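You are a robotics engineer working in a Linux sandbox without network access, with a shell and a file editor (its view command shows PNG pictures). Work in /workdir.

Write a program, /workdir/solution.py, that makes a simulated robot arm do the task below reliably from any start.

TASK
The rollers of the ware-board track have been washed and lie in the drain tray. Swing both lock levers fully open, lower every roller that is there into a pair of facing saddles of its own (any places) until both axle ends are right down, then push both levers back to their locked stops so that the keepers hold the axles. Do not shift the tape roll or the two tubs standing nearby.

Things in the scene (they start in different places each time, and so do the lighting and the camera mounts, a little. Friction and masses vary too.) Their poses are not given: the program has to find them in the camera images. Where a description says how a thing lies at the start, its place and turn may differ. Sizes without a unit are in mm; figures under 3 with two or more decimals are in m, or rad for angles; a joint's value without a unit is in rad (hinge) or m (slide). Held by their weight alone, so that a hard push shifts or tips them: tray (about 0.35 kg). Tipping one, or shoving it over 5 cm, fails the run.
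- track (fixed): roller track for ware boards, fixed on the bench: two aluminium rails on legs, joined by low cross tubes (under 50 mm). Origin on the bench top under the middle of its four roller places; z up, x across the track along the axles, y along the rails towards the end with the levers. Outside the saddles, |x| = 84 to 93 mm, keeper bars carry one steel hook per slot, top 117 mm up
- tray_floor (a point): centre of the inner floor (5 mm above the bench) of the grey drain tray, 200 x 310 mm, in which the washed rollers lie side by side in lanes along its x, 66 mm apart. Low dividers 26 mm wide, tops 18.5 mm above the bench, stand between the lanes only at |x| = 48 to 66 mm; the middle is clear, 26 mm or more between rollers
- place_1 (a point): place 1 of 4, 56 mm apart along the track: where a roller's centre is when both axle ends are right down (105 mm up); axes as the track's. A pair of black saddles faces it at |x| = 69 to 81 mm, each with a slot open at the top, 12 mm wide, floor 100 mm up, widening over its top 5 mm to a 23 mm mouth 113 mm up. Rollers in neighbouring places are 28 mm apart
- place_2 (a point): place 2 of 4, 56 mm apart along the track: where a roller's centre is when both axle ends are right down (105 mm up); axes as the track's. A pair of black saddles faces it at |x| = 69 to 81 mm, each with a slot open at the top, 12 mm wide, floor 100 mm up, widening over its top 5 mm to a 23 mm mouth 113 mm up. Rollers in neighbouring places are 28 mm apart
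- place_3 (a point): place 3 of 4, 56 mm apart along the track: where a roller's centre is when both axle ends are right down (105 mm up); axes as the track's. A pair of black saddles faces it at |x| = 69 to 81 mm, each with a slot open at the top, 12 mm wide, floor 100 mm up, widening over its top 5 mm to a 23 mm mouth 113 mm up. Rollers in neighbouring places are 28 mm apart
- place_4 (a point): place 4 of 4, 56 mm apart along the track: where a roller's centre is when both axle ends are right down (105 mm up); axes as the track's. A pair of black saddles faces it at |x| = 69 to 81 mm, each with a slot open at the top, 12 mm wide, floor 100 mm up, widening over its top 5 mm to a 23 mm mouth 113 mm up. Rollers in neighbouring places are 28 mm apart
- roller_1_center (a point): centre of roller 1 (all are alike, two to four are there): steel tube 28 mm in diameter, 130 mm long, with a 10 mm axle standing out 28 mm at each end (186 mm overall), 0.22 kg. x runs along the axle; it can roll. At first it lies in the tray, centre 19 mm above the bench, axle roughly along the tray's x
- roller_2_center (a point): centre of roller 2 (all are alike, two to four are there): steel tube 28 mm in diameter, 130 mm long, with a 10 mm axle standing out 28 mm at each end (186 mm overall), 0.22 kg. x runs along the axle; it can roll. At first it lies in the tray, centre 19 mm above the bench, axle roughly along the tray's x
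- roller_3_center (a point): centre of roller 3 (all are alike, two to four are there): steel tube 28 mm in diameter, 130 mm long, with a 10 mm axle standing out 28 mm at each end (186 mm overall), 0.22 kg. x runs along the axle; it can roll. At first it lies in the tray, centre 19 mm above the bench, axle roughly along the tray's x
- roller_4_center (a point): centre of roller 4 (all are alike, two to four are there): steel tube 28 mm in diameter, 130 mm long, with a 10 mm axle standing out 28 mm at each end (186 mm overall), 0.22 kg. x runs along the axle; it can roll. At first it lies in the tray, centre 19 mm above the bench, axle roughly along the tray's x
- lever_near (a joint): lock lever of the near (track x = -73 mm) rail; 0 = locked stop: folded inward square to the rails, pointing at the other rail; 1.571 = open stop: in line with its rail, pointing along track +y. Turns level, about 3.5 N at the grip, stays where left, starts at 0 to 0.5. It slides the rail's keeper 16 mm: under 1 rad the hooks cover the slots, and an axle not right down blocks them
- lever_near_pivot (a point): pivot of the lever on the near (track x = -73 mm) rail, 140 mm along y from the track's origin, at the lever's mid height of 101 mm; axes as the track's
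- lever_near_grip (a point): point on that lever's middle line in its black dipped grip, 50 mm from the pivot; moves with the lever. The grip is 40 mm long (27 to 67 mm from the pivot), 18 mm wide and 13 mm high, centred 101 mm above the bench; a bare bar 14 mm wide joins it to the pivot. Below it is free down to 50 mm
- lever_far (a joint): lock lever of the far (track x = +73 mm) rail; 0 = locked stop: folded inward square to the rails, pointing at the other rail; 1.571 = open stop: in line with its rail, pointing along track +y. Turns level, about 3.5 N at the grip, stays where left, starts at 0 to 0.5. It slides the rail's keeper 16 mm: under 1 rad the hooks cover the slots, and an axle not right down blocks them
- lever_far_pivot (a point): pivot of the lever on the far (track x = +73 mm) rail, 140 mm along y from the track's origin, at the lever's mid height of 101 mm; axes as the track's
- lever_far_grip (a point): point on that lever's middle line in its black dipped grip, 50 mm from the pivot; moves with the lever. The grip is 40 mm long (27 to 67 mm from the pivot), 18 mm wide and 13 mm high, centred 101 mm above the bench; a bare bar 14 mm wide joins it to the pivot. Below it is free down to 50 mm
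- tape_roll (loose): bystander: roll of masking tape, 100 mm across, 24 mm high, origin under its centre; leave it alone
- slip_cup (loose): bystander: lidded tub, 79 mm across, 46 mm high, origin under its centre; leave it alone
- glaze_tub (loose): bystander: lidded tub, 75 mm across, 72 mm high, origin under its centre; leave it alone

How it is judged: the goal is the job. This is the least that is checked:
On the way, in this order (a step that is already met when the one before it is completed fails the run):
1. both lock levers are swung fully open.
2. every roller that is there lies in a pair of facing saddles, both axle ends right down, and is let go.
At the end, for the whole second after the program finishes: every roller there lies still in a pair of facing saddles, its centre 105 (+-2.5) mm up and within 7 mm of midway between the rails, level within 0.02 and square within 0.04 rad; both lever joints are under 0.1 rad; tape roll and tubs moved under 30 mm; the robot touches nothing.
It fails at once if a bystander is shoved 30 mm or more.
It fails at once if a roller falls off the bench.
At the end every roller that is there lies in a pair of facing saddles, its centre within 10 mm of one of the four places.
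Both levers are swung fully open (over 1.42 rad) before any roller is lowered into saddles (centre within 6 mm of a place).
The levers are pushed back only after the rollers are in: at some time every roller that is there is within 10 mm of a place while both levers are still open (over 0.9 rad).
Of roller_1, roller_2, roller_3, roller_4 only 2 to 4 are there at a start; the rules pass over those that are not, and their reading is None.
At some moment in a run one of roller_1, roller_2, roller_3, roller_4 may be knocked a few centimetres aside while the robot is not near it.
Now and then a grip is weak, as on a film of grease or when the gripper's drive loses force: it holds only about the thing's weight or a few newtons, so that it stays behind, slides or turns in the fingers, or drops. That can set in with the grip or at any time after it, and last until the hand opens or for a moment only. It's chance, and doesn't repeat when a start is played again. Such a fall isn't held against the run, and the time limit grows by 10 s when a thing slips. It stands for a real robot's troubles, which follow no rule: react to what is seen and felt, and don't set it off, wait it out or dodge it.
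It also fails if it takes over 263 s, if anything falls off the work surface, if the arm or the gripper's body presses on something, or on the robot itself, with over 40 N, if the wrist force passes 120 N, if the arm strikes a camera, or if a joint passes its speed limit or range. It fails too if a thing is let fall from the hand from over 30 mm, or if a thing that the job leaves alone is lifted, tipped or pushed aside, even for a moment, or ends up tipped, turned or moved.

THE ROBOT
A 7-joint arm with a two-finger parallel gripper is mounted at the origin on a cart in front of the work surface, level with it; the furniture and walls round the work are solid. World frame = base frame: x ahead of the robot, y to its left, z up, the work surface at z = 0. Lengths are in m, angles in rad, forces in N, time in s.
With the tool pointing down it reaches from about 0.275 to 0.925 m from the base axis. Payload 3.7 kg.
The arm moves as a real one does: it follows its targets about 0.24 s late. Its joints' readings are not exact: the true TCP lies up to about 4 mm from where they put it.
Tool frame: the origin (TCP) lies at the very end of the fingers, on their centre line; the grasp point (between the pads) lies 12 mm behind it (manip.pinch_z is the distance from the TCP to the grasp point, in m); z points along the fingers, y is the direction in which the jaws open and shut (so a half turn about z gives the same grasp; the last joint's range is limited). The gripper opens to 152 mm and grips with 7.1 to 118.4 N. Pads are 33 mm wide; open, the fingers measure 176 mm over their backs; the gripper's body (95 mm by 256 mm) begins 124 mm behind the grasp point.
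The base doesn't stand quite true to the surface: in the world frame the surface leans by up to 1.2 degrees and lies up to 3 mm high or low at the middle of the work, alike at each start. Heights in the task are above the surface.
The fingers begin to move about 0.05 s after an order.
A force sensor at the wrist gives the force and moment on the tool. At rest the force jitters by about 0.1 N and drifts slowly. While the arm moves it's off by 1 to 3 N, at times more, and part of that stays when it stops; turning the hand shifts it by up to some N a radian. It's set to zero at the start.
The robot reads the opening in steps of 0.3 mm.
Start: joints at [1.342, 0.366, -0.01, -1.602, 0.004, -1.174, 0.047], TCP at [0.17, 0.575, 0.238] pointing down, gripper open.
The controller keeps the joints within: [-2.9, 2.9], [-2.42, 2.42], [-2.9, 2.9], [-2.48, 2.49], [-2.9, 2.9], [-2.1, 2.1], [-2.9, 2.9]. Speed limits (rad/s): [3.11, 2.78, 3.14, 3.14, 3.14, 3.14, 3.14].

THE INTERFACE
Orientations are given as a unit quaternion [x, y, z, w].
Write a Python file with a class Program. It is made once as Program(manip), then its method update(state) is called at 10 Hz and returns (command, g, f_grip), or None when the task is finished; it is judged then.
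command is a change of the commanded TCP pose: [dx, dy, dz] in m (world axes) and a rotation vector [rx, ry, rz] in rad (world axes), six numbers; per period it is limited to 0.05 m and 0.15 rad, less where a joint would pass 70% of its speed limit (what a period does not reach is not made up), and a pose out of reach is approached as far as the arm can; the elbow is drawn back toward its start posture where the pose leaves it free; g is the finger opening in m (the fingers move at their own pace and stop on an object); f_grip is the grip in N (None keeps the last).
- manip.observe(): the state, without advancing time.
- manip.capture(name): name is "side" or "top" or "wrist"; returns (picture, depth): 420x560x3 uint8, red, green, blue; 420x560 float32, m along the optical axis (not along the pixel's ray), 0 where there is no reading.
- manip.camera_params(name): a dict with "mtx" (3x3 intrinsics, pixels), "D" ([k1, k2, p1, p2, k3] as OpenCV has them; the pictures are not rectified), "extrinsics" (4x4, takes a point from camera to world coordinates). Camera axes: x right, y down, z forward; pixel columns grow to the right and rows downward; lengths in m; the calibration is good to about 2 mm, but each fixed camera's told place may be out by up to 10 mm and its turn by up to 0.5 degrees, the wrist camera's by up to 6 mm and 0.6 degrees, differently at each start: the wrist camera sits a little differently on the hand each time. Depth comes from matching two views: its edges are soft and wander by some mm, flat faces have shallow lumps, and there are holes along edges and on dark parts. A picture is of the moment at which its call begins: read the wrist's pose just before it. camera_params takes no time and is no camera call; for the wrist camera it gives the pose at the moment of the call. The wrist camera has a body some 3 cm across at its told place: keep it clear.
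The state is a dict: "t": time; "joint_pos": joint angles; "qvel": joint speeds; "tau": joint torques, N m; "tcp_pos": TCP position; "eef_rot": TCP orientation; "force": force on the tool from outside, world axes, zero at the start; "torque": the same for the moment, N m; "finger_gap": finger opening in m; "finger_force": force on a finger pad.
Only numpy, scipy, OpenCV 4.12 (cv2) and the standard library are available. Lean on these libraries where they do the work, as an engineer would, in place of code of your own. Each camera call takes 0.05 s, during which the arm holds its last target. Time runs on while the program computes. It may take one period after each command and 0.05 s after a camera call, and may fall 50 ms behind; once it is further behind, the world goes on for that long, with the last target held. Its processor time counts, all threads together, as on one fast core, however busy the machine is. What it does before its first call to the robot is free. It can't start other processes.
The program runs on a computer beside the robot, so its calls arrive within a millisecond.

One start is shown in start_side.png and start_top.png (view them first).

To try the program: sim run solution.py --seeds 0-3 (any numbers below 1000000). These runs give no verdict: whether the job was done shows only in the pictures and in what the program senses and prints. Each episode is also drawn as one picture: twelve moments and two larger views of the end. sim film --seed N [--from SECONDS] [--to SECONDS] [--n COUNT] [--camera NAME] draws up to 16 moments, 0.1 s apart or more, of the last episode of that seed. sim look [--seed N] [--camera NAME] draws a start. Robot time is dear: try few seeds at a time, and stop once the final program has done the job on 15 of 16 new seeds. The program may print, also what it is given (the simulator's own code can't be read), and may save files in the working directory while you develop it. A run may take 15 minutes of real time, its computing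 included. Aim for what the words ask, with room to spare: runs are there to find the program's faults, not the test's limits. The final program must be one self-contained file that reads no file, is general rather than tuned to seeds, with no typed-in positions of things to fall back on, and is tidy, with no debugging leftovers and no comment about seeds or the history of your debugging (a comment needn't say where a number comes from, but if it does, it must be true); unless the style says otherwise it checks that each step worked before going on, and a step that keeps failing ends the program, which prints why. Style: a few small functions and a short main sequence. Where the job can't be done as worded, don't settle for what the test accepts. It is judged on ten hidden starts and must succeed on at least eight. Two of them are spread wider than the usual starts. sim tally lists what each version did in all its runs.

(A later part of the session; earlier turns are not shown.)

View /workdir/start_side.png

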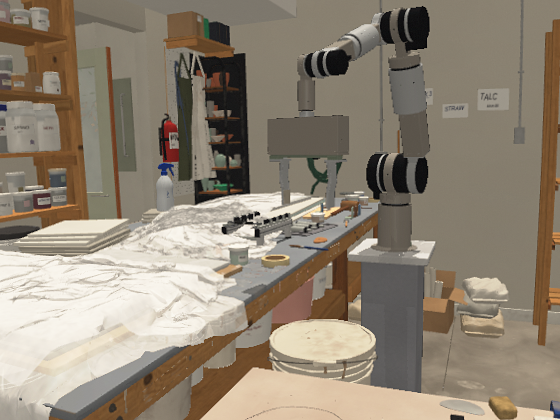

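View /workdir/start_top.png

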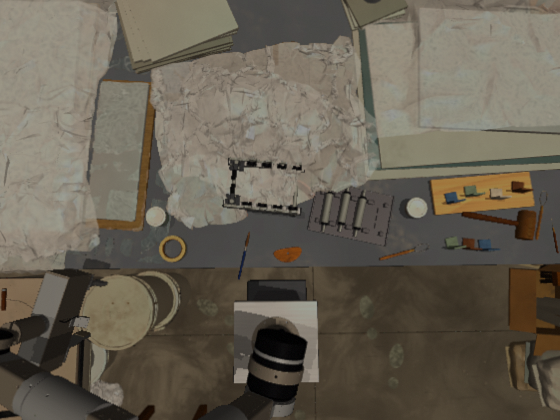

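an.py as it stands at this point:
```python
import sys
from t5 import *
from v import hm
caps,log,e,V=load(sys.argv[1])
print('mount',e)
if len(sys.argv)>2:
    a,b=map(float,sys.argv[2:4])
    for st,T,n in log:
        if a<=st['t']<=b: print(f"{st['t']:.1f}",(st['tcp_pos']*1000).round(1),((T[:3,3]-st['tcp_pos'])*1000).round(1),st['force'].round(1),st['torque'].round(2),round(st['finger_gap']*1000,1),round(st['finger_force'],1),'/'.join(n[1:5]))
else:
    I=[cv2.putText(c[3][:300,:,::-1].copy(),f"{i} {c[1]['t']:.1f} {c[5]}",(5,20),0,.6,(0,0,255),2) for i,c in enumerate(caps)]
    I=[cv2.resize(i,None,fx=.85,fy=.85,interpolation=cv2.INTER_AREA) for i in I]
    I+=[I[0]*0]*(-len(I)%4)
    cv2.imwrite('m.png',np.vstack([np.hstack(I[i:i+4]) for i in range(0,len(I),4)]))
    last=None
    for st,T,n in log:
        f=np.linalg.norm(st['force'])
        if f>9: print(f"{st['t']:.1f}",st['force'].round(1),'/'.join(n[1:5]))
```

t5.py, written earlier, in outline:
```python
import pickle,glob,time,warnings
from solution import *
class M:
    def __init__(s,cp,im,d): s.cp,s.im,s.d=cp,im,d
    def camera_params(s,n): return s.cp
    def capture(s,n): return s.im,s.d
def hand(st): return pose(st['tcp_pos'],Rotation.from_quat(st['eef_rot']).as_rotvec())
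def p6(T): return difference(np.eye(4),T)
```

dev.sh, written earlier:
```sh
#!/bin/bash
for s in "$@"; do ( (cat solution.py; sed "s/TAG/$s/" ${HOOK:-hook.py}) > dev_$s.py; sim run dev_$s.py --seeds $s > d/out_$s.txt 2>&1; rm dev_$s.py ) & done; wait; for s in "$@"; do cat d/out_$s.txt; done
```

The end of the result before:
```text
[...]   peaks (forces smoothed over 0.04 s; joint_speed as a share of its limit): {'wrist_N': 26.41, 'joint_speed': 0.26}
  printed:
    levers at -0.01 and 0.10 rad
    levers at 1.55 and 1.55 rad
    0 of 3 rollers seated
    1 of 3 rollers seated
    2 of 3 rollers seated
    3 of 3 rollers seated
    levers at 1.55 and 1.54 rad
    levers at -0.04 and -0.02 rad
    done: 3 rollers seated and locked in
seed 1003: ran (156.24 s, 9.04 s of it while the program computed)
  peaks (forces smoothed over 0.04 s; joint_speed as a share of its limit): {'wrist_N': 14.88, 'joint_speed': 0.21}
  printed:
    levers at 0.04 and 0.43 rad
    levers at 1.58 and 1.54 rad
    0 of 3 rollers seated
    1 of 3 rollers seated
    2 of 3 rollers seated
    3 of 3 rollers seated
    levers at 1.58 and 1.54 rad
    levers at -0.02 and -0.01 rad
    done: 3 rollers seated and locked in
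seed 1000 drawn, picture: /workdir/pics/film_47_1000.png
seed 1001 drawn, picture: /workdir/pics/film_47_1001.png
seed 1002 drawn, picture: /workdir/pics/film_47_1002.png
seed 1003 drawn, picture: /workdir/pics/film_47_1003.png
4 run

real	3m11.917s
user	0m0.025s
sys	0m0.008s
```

```bash
cd /workdir; sim run solution.py --seeds 1004-1009 | grep -v "rollers seated$\|levers at 1.5"
```

```text
seed 1004: ran (158.19 s, 7.99 s of it while the program computed)
  peaks (forces smoothed over 0.04 s; joint_speed as a share of its limit): {'wrist_N': 18.53, 'joint_speed': 0.23}
  printed:
    levers at 0.20 and 0.09 rad
    levers at -0.03 and -0.02 rad
    done: 3 rollers seated and locked in
seed 1005: ran (164.94 s, 7.34 s of it while the program computed)
  peaks (forces smoothed over 0.04 s; joint_speed as a share of its limit): {'wrist_N': 15.83, 'joint_speed': 0.27}
  printed:
    levers at 0.18 and 0.41 rad
    levers at -0.05 and -0.04 rad
    done: 3 rollers seated and locked in
seed 1006: ran (131.22 s, 6.62 s of it while the program computed)
  peaks (forces smoothed over 0.04 s; joint_speed as a share of its limit): {'wrist_N': 14.18, 'joint_speed': 0.22}
  printed:
    levers at 0.01 and 0.06 rad
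    levers at -0.04 and -0.02 rad
    done: 2 rollers seated and locked in
seed 1007: ran (190.35 s, 10.75 s of it while the program computed)
  peaks (forces smoothed over 0.04 s; joint_speed as a share of its limit): {'wrist_N': 19.95, 'joint_speed': 0.22}
  printed:
    levers at 0.34 and 0.04 rad
    levers at -0.04 and -0.02 rad
    done: 4 rollers seated and locked in
seed 1008: ran (162.91 s, 7.16 s of it while the program computed)
  peaks (forces smoothed over 0.04 s; joint_speed as a share of its limit): {'wrist_N': 19.42, 'joint_speed': 0.29}
  printed:
    levers at 0.14 and 0.11 rad
    levers at -0.04 and -0.03 rad
    done: 3 rollers seated and locked in
seed 1009: ran (234.2 s, 16.2 s of it while the program computed)
  peaks (forces smoothed over 0.04 s; joint_speed as a share of its limit): {'wrist_N': 25.27, 'joint_speed': 0.21}
  printed:
    levers at 0.13 and 0.28 rad
    the roller is badly held; setting it down to grip it afresh
    the roller is badly held; setting it down to grip it afresh
    levers at -0.02 and -0.02 rad
    done: 4 rollers seated and locked in
seed 1004 drawn, picture: /workdir/pics/film_53_1004.png
seed 1005 drawn, picture: /workdir/pics/film_53_1005.png
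seed 1006 drawn, picture: /workdir/pics/film_53_1006.png
seed 1007 drawn, picture: /workdir/pics/film_53_1007.png
seed 1008 drawn, picture: /workdir/pics/film_53_1008.png
seed 1009 drawn, picture: /workdir/pics/film_53_1009.png
6 run
```

```bash
cd /workdir; sim run solution.py --seeds 1010-1015 | grep -v "rollers seated$\|levers at 1.5"; sim film --seed 1009 --from 40 --to 200 --n 16 --camera wrist
```

```text
seed 1010: ran (209.71 s, 11.81 s of it while the program computed)
  peaks (forces smoothed over 0.04 s; joint_speed as a share of its limit): {'wrist_N': 29.06, 'joint_speed': 0.23}
  printed:
    levers at 0.11 and 0.04 rad
    the roller is badly held; setting it down to grip it afresh
    the roller is badly held; setting it down to grip it afresh
    levers at -0.04 and -0.02 rad
    done: 3 rollers seated and locked in
seed 1011: ran (156.51 s, 9.41 s of it while the program computed)
  peaks (forces smoothed over 0.04 s; joint_speed as a share of its limit): {'wrist_N': 15.19, 'joint_speed': 0.23}
  printed:
    levers at -0.00 and 0.21 rad
    levers at -0.04 and -0.03 rad
    done: 3 rollers seated and locked in
seed 1012: ran (129.95 s, 6.35 s of it while the program computed)
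  peaks (forces smoothed over 0.04 s; joint_speed as a share of its limit): {'wrist_N': 14.42, 'joint_speed': 0.24}
  printed:
    levers at 0.16 and 0.45 rad
    levers at -0.02 and -0.01 rad
    done: 2 rollers seated and locked in
seed 1013: ran (235.4 s, 13.8 s of it while the program computed)
  peaks (forces smoothed over 0.04 s; joint_speed as a share of its limit): {'wrist_N': 31.6, 'joint_speed': 0.24}
  printed:
    levers at 0.34 and 0.36 rad
    the roller is badly held; setting it down to grip it afresh
    the roller is badly held; setting it down to grip it afresh
    levers at -0.04 and -0.02 rad
    done: 4 rollers seated and locked in
seed 1014: ran (161.86 s, 8.86 s of it while the program computed)
  peaks (forces smoothed over 0.04 s; joint_speed as a share of its limit): {'wrist_N': 14.75, 'joint_speed': 0.21}
  printed:
    levers at -0.03 and 0.07 rad
    levers at -0.04 and -0.03 rad
    done: 3 rollers seated and locked in
seed 1015: ran (130.31 s, 5.61 s of it while the program computed)
  peaks (forces smoothed over 0.04 s; joint_speed as a share of its limit): {'wrist_N': 14.99, 'joint_speed': 0.23}
  printed:
    levers at 0.29 and 0.13 rad
    levers at -0.04 and -0.03 rad
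    done: 2 rollers seated and locked in
seed 1010 drawn, picture: /workdir/pics/film_59_1010.png
seed 1011 drawn, picture: /workdir/pics/film_59_1011.png
seed 1012 drawn, picture: /workdir/pics/film_59_1012.png
seed 1013 drawn, picture: /workdir/pics/film_59_1013.png
seed 1014 drawn, picture: /workdir/pics/film_59_1014.png
seed 1015 drawn, picture: /workdir/pics/film_59_1015.png
6 run
picture: /workdir/pics/part_2_1009.png
```

```bash
cd /workdir; python3 -c "
import cv2,numpy as np,glob
I=[]
for s in range(1000,1016):
    im=cv2.imread(glob.glob(f'pics/film_*_{s}.png')[0]); a=im[675:990,0:600]; b=cv2.resize(im[800:975,720:1080],(648,315),interpolation=cv2.INTER_CUBIC)
    I.append(cv2.putText(cv2.resize(np.hstack([a,b]),None,fx=.75,fy=.75,interpolation=cv2.INTER_AREA),str(s),(5,40),0,.8,(0,0,255),2))
cv2.imwrite('ends.png',np.vstack([np.hstack(I[i:i+2]) for i in range(0,16,2)]))"; ./dev.sh 1010; python3 an.py 1010 | grep -v lever
```

View /workdir/ends.png

View /workdir/m.png

```text
seed 1010: ran (164.28 s, 9.48 s of it while the program computed)
  peaks (forces smoothed over 0.04 s; joint_speed as a share of its limit): {'wrist_N': 14.7, 'joint_speed': 0.23}
  printed:
    levers at 0.10 and 0.04 rad
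    levers at 1.56 and 1.55 rad
    0 of 3 rollers seated
    1 of 3 rollers seated
    2 of 3 rollers seated
    3 of 3 rollers seated
    levers at 1.56 and 1.54 rad
    levers at -0.05 and -0.03 rad
    done: 3 rollers seated and locked in
seed 1010 drawn, picture: /workdir/pics/film_60_1010.png
1 run
mount [0.0001 0.0021 0.0062]
65.9 [-2.3  3.9 10. ] load_rollers/transfer/seat/move
66.0 [-3.4  3.5 11.9] load_rollers/transfer/seat/move
66.1 [-2.   2.9  9.6] load_rollers/transfer/seat/move
96.8 [-1.5  1.  10.2] load_rollers/transfer/seat/move
96.9 [-3.3  0.6 13.4] load_rollers/transfer/seat/move
97.0 [-2.3  0.2 11.3] load_rollers/transfer/seat/move
97.1 [-1.2  0.2  9.5] load_rollers/transfer/seat/move
126.0 [-2.9  0.7 10.6] load_rollers/transfer/seat/move
126.1 [-2.   0.3  8.8] load_rollers/transfer/seat/move
```

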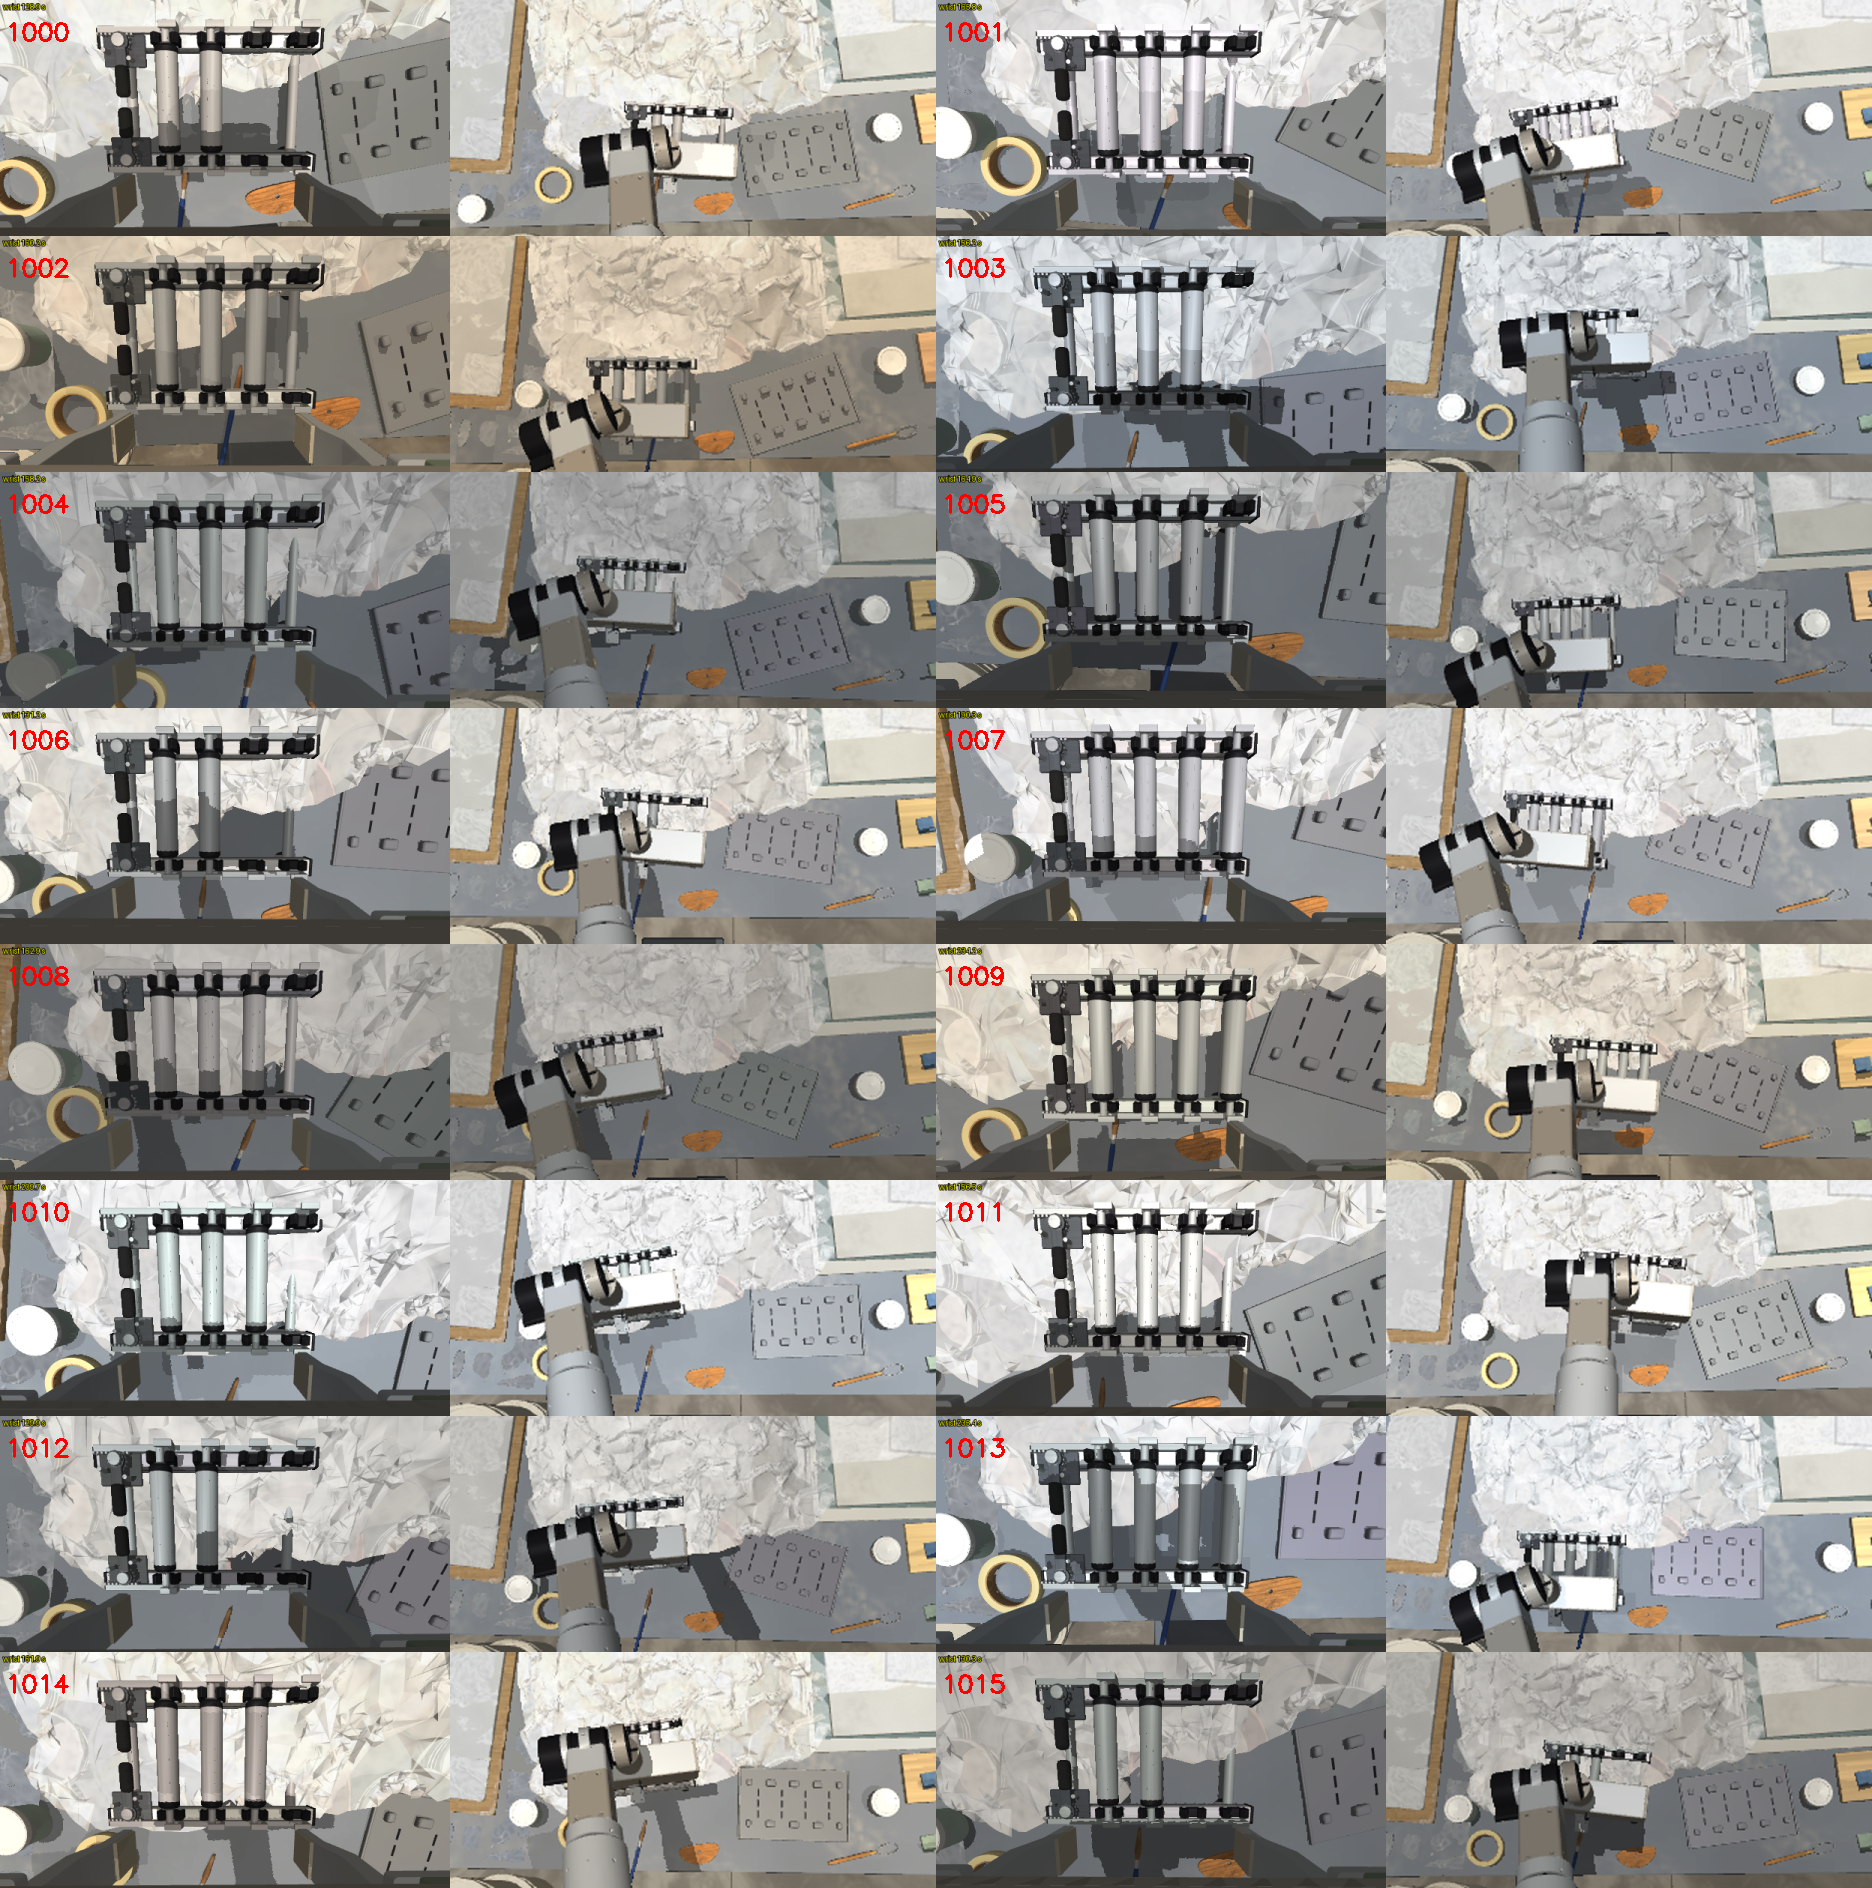

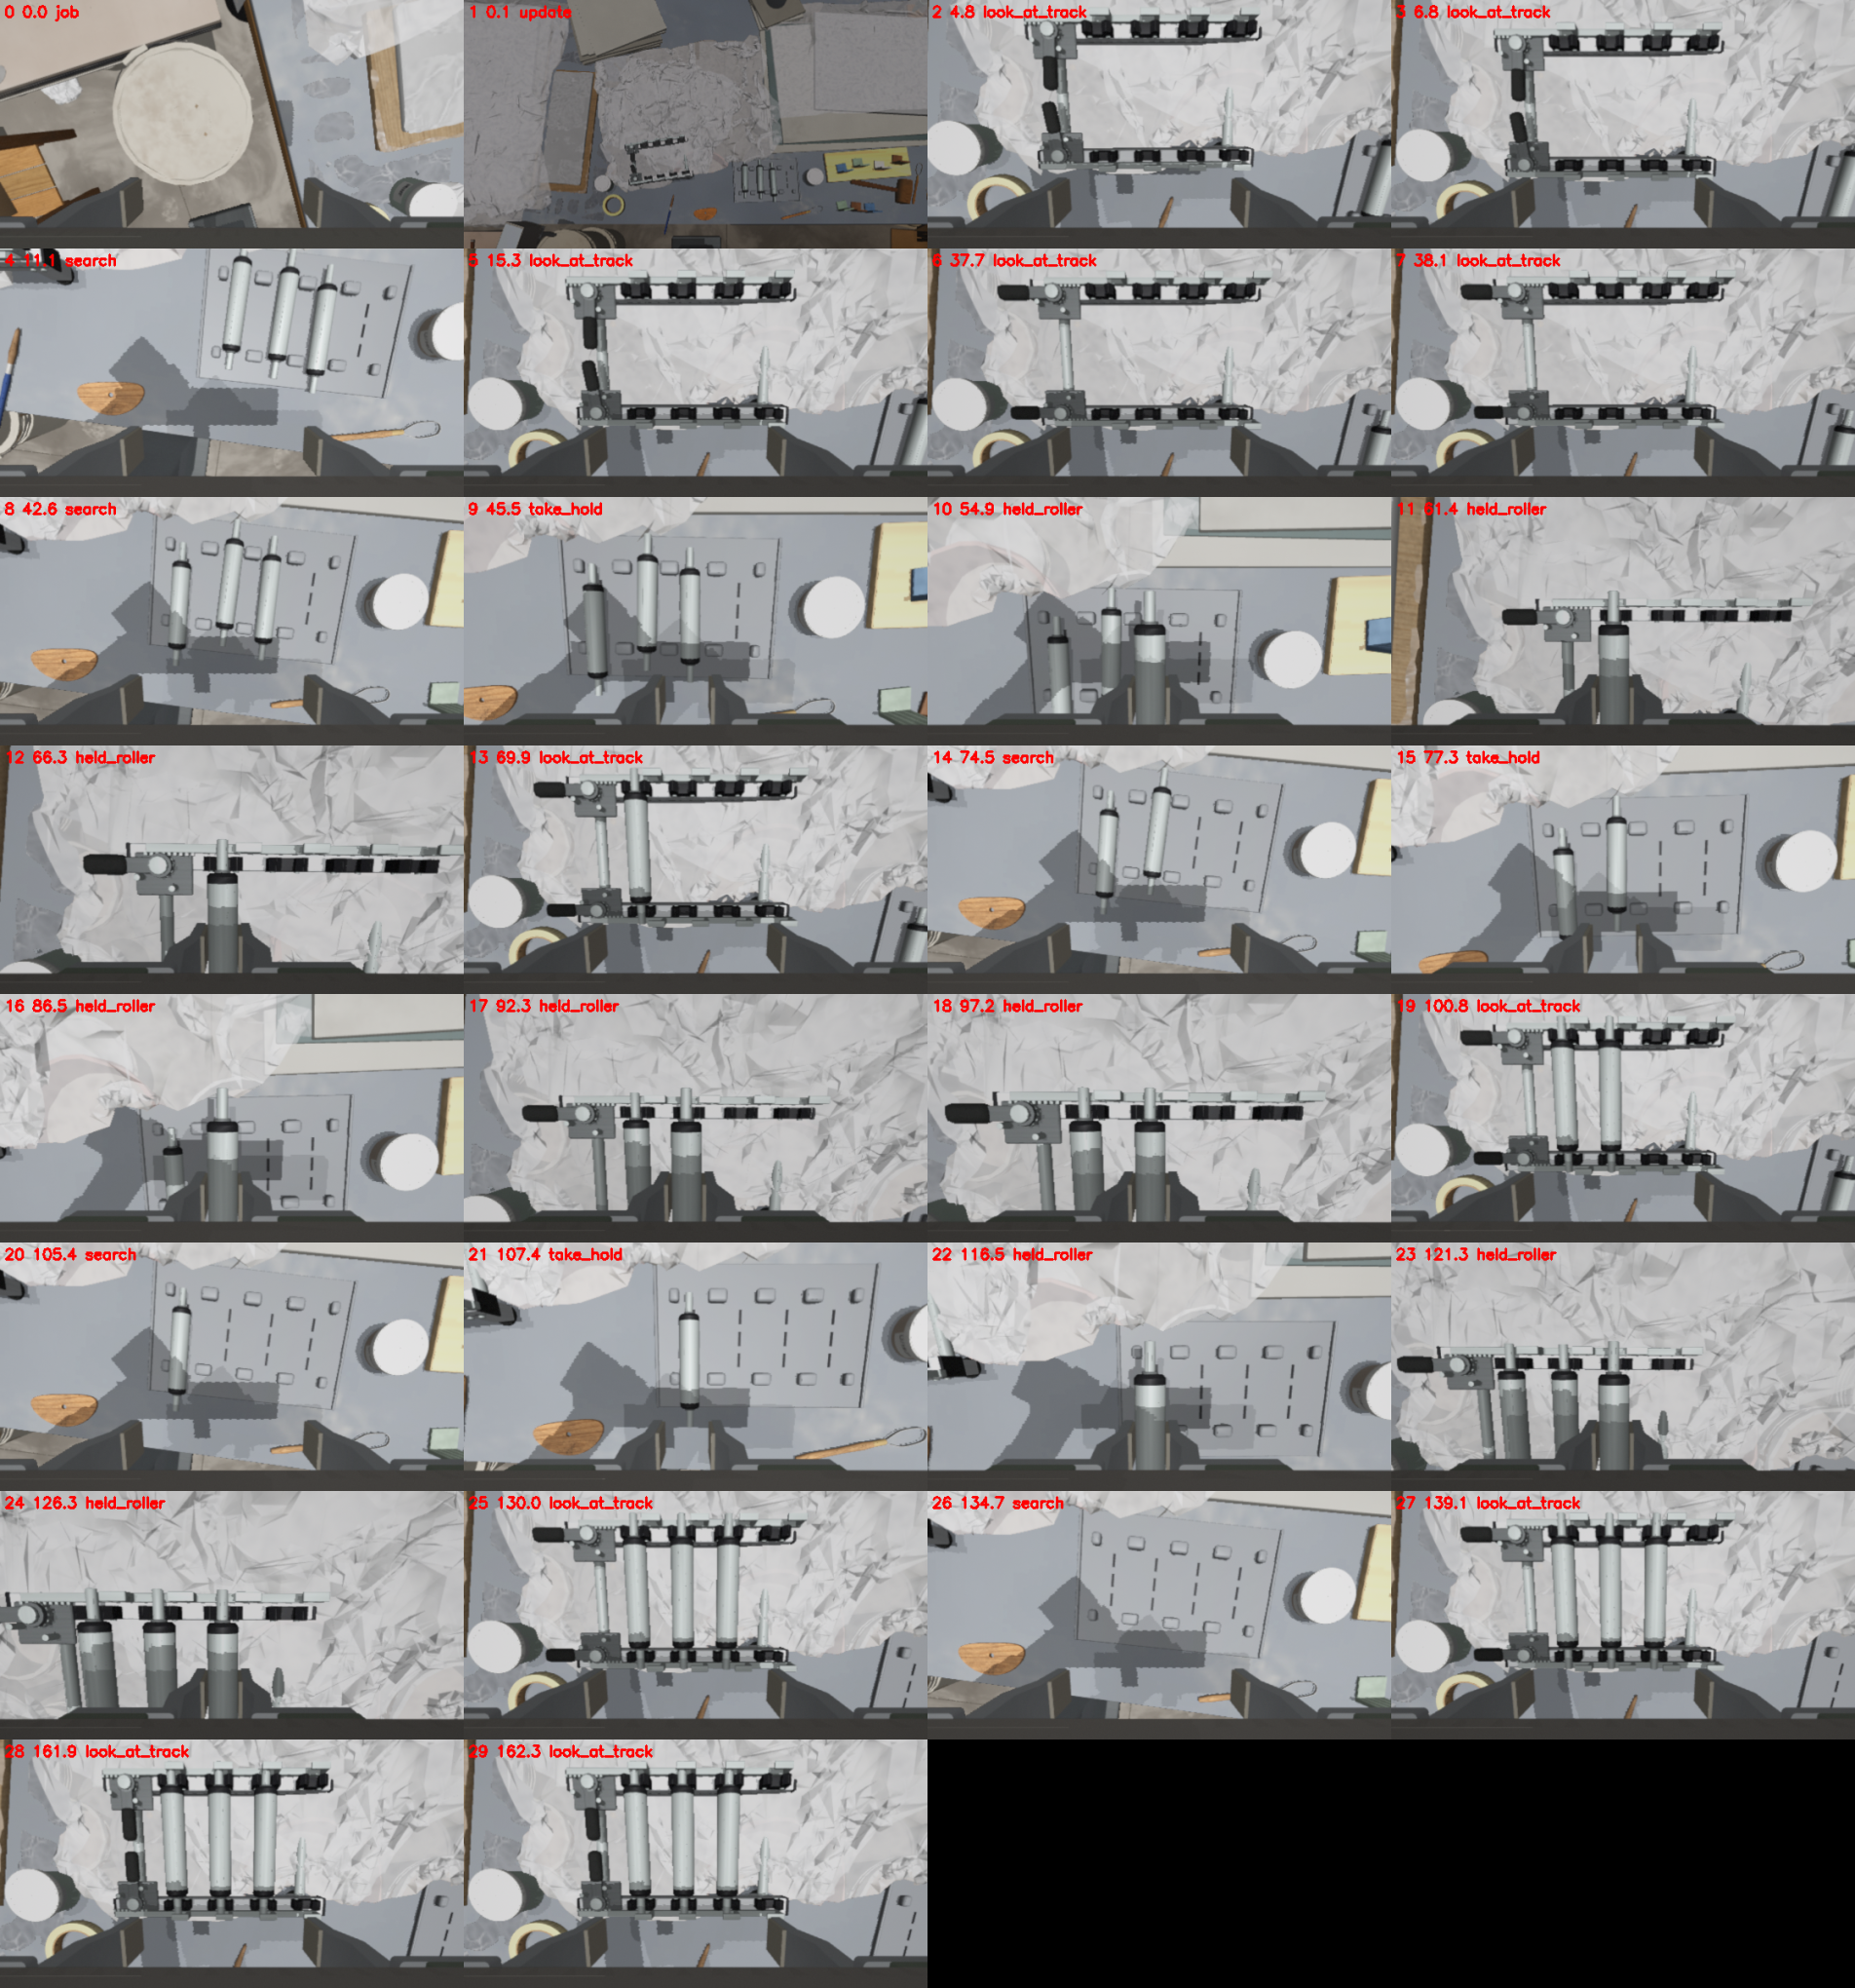

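```bash
cd /workdir; sim tally | tail -25; grep -n -i "seed\|open(\|pickle\|debug" solution.py; grep -n "print(" solution.py; mkdir -p scratch; for f in *.py dev.sh r1.txt r2.txt m*.png ends.png; do [ "$f" = solution.py ] || mv "$f" scratch/; done; mv d scratch/; rm -rf __pycache__; ls; wc -l solution.py
```

```text
versions 1-33: 33 runs
version 34, dev_190.py: 1 runs, on seeds 190; peak wrist force 18 N, highest fall 0 mm, largest shift of a thing to be left alone 7 mm
version 35, dev_150.py: 1 runs, on seeds 150; peak wrist force 16 N, highest fall 0 mm, largest shift of a thing to be left alone 0 mm
version 36, dev_142.py: 1 runs, on seeds 142; peak wrist force 24 N, highest fall 0 mm, largest shift of a thing to be left alone 2 mm
version 37, dev_35.py: 1 runs, on seeds 35; peak wrist force 123 N, highest fall 18 mm, largest shift of a thing to be left alone 0 mm
version 38, dev_26.py: 1 runs, on seeds 26; peak wrist force 19 N, highest fall 26 mm, largest shift of a thing to be left alone 0 mm
version 39, dev_14.py: 1 runs, on seeds 14; peak wrist force 20 N, highest fall 46 mm, largest shift of a thing to be left alone 4 mm
version 40, dev_37.py: 1 runs, on seeds 37; peak wrist force 18 N, highest fall 83 mm, largest shift of a thing to be left alone 2 mm
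version 41, dev_18.py: 1 runs, on seeds 18; peak wrist force 15 N, highest fall 12 mm, largest shift of a thing to be left alone 3 mm
version 42, dev_35.py: 1 runs, on seeds 35; peak wrist force 21 N, highest fall 16 mm, largest shift of a thing to be left alone 0 mm
version 43, dev_30.py: 1 runs, on seeds 30; peak wrist force 17 N, highest fall 17 mm, largest shift of a thing to be left alone 0 mm
version 44, solution.py as it stands: 16 runs, on seeds 1000-1015; peak wrist force 32 N, highest fall 0 mm, largest shift of a thing to be left alone 5 mm
version 45, dev_1010.py: 1 runs, on seeds 1010; peak wrist force 15 N, highest fall 0 mm, largest shift of a thing to be left alone 3 mm
471:        print(f"levers at {angles[NEAR]:.2f} and {angles[FAR]:.2f} rad")
543:        print("the roller is no longer where it was seen")
551:        print("the fingers were stopped above the roller")
590:        print("the roller is not right down; lifting it again")
615:            print("the roller has slipped out of the hand")
617:            print("the roller is badly held; setting it down to grip it afresh")
630:        print(f"{len(filled)} of {total} rollers seated")
661:            print(f"done: {len(filled)} rollers seated and locked in")
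676:            print("stopped:", failure)
pics
scratch
solution.py
start_side.png
start_top.png
677 solution.py
```

```bash
cd /workdir/scratch; cat > shift.py <<'E'
import sys; sys.path.insert(0,'..'); sys.dont_write_bytecode=True
from t5 import *
def plan(v,tr,xr,yr,z):
    X,Y=np.meshgrid(np.arange(*xr,-.001),np.arange(*yr,-.001),indexing='ij')
    return np.nan_to_num(v.sample(v.grey,transform(tr,np.dstack([X,Y,0*X+z])))).astype(np.uint8)
rows=[]
for tag in (190,14,1010):
    caps,log,e,V=load(tag); tr=fit_track(V(3),fit_track(V(2),spot_track(V(1))))
    S=[i for i,c in enumerate(caps) if c[5]=='search' and c[1]['t']>30]; T=[i for i,c in enumerate(caps) if c[5]=='look_at_track']
    def ov(i,j,*a):
        p,q=plan(V(i),tr,*a),plan(V(j),tr,*a); return np.dstack([q,q,p])
    rows.append(np.hstack([ov(T[2],T[-1],(.1,-.25),(.42,.05),.04),ov(S[0],S[-1],(.1,-.25),(-.12,-.72),.01)]))
    F=[(round(st['t'],1),st['force'][:2].round(1).tolist(),n[3] if len(n)>3 else '') for st,_,n in log if st['tcp_pos'][2]<.04 and np.hypot(*st['force'][:2])>2]
    print(tag,F[:14])
cv2.imwrite('shift.png',cv2.resize(np.vstack(rows),None,fx=1.7,fy=1.7))
E
python3 shift.py
```

View /workdir/scratch/shift.png

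```text
190 [(97.8, [-1.6, 1.4], 'pick')]
14 [(68.6, [-0.7, -2.5], 'pick'), (68.7, [2.6, -2.6], 'pick')]
1010 []
```

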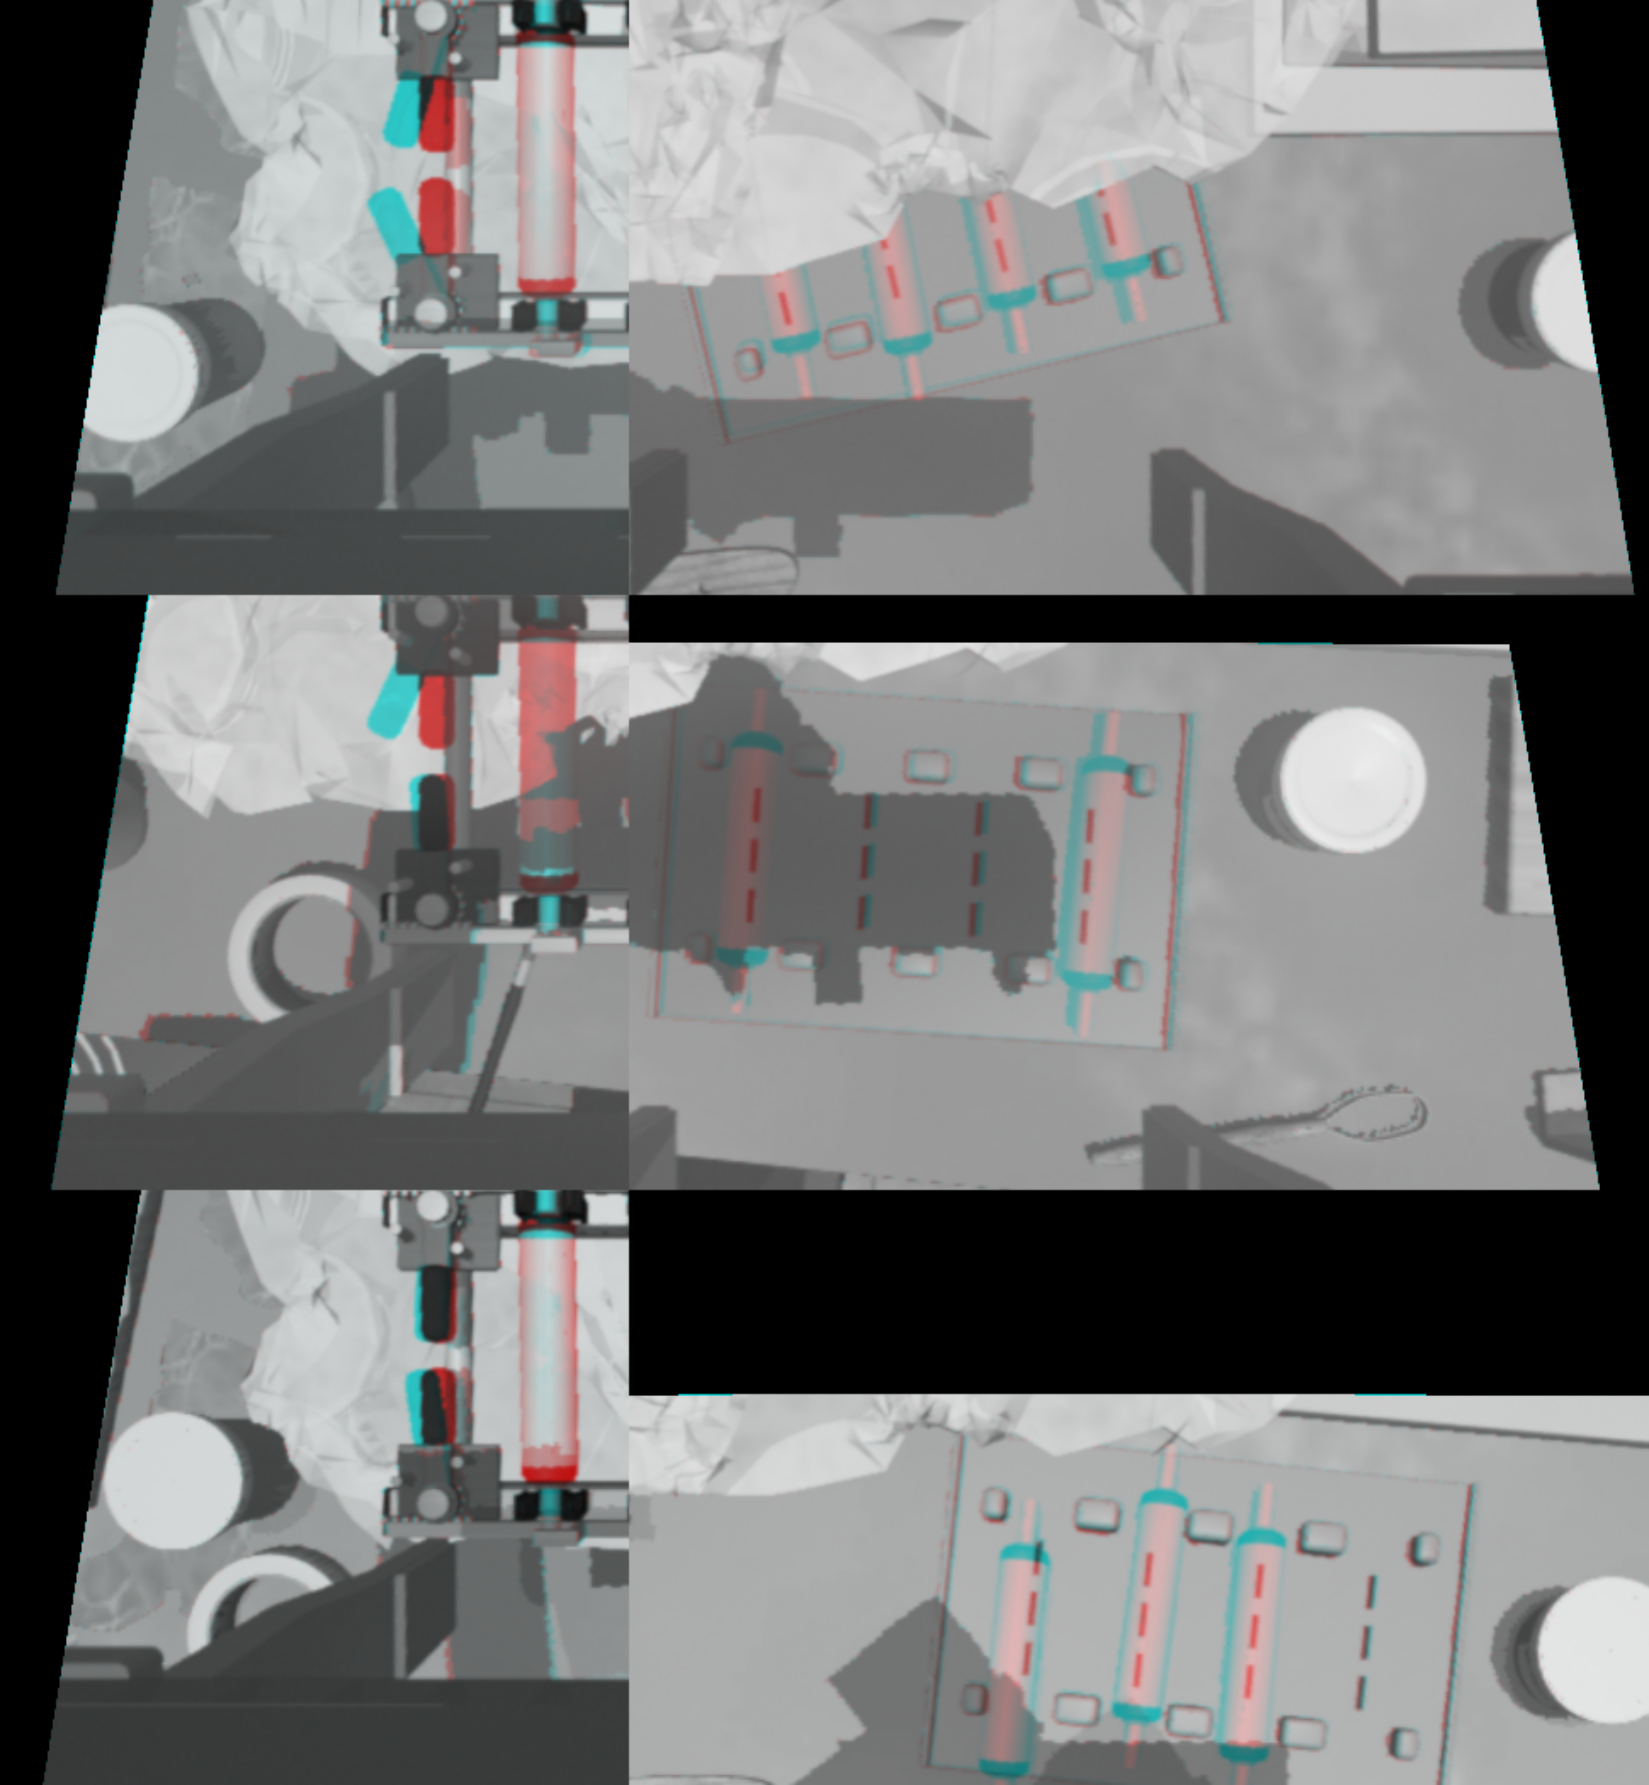

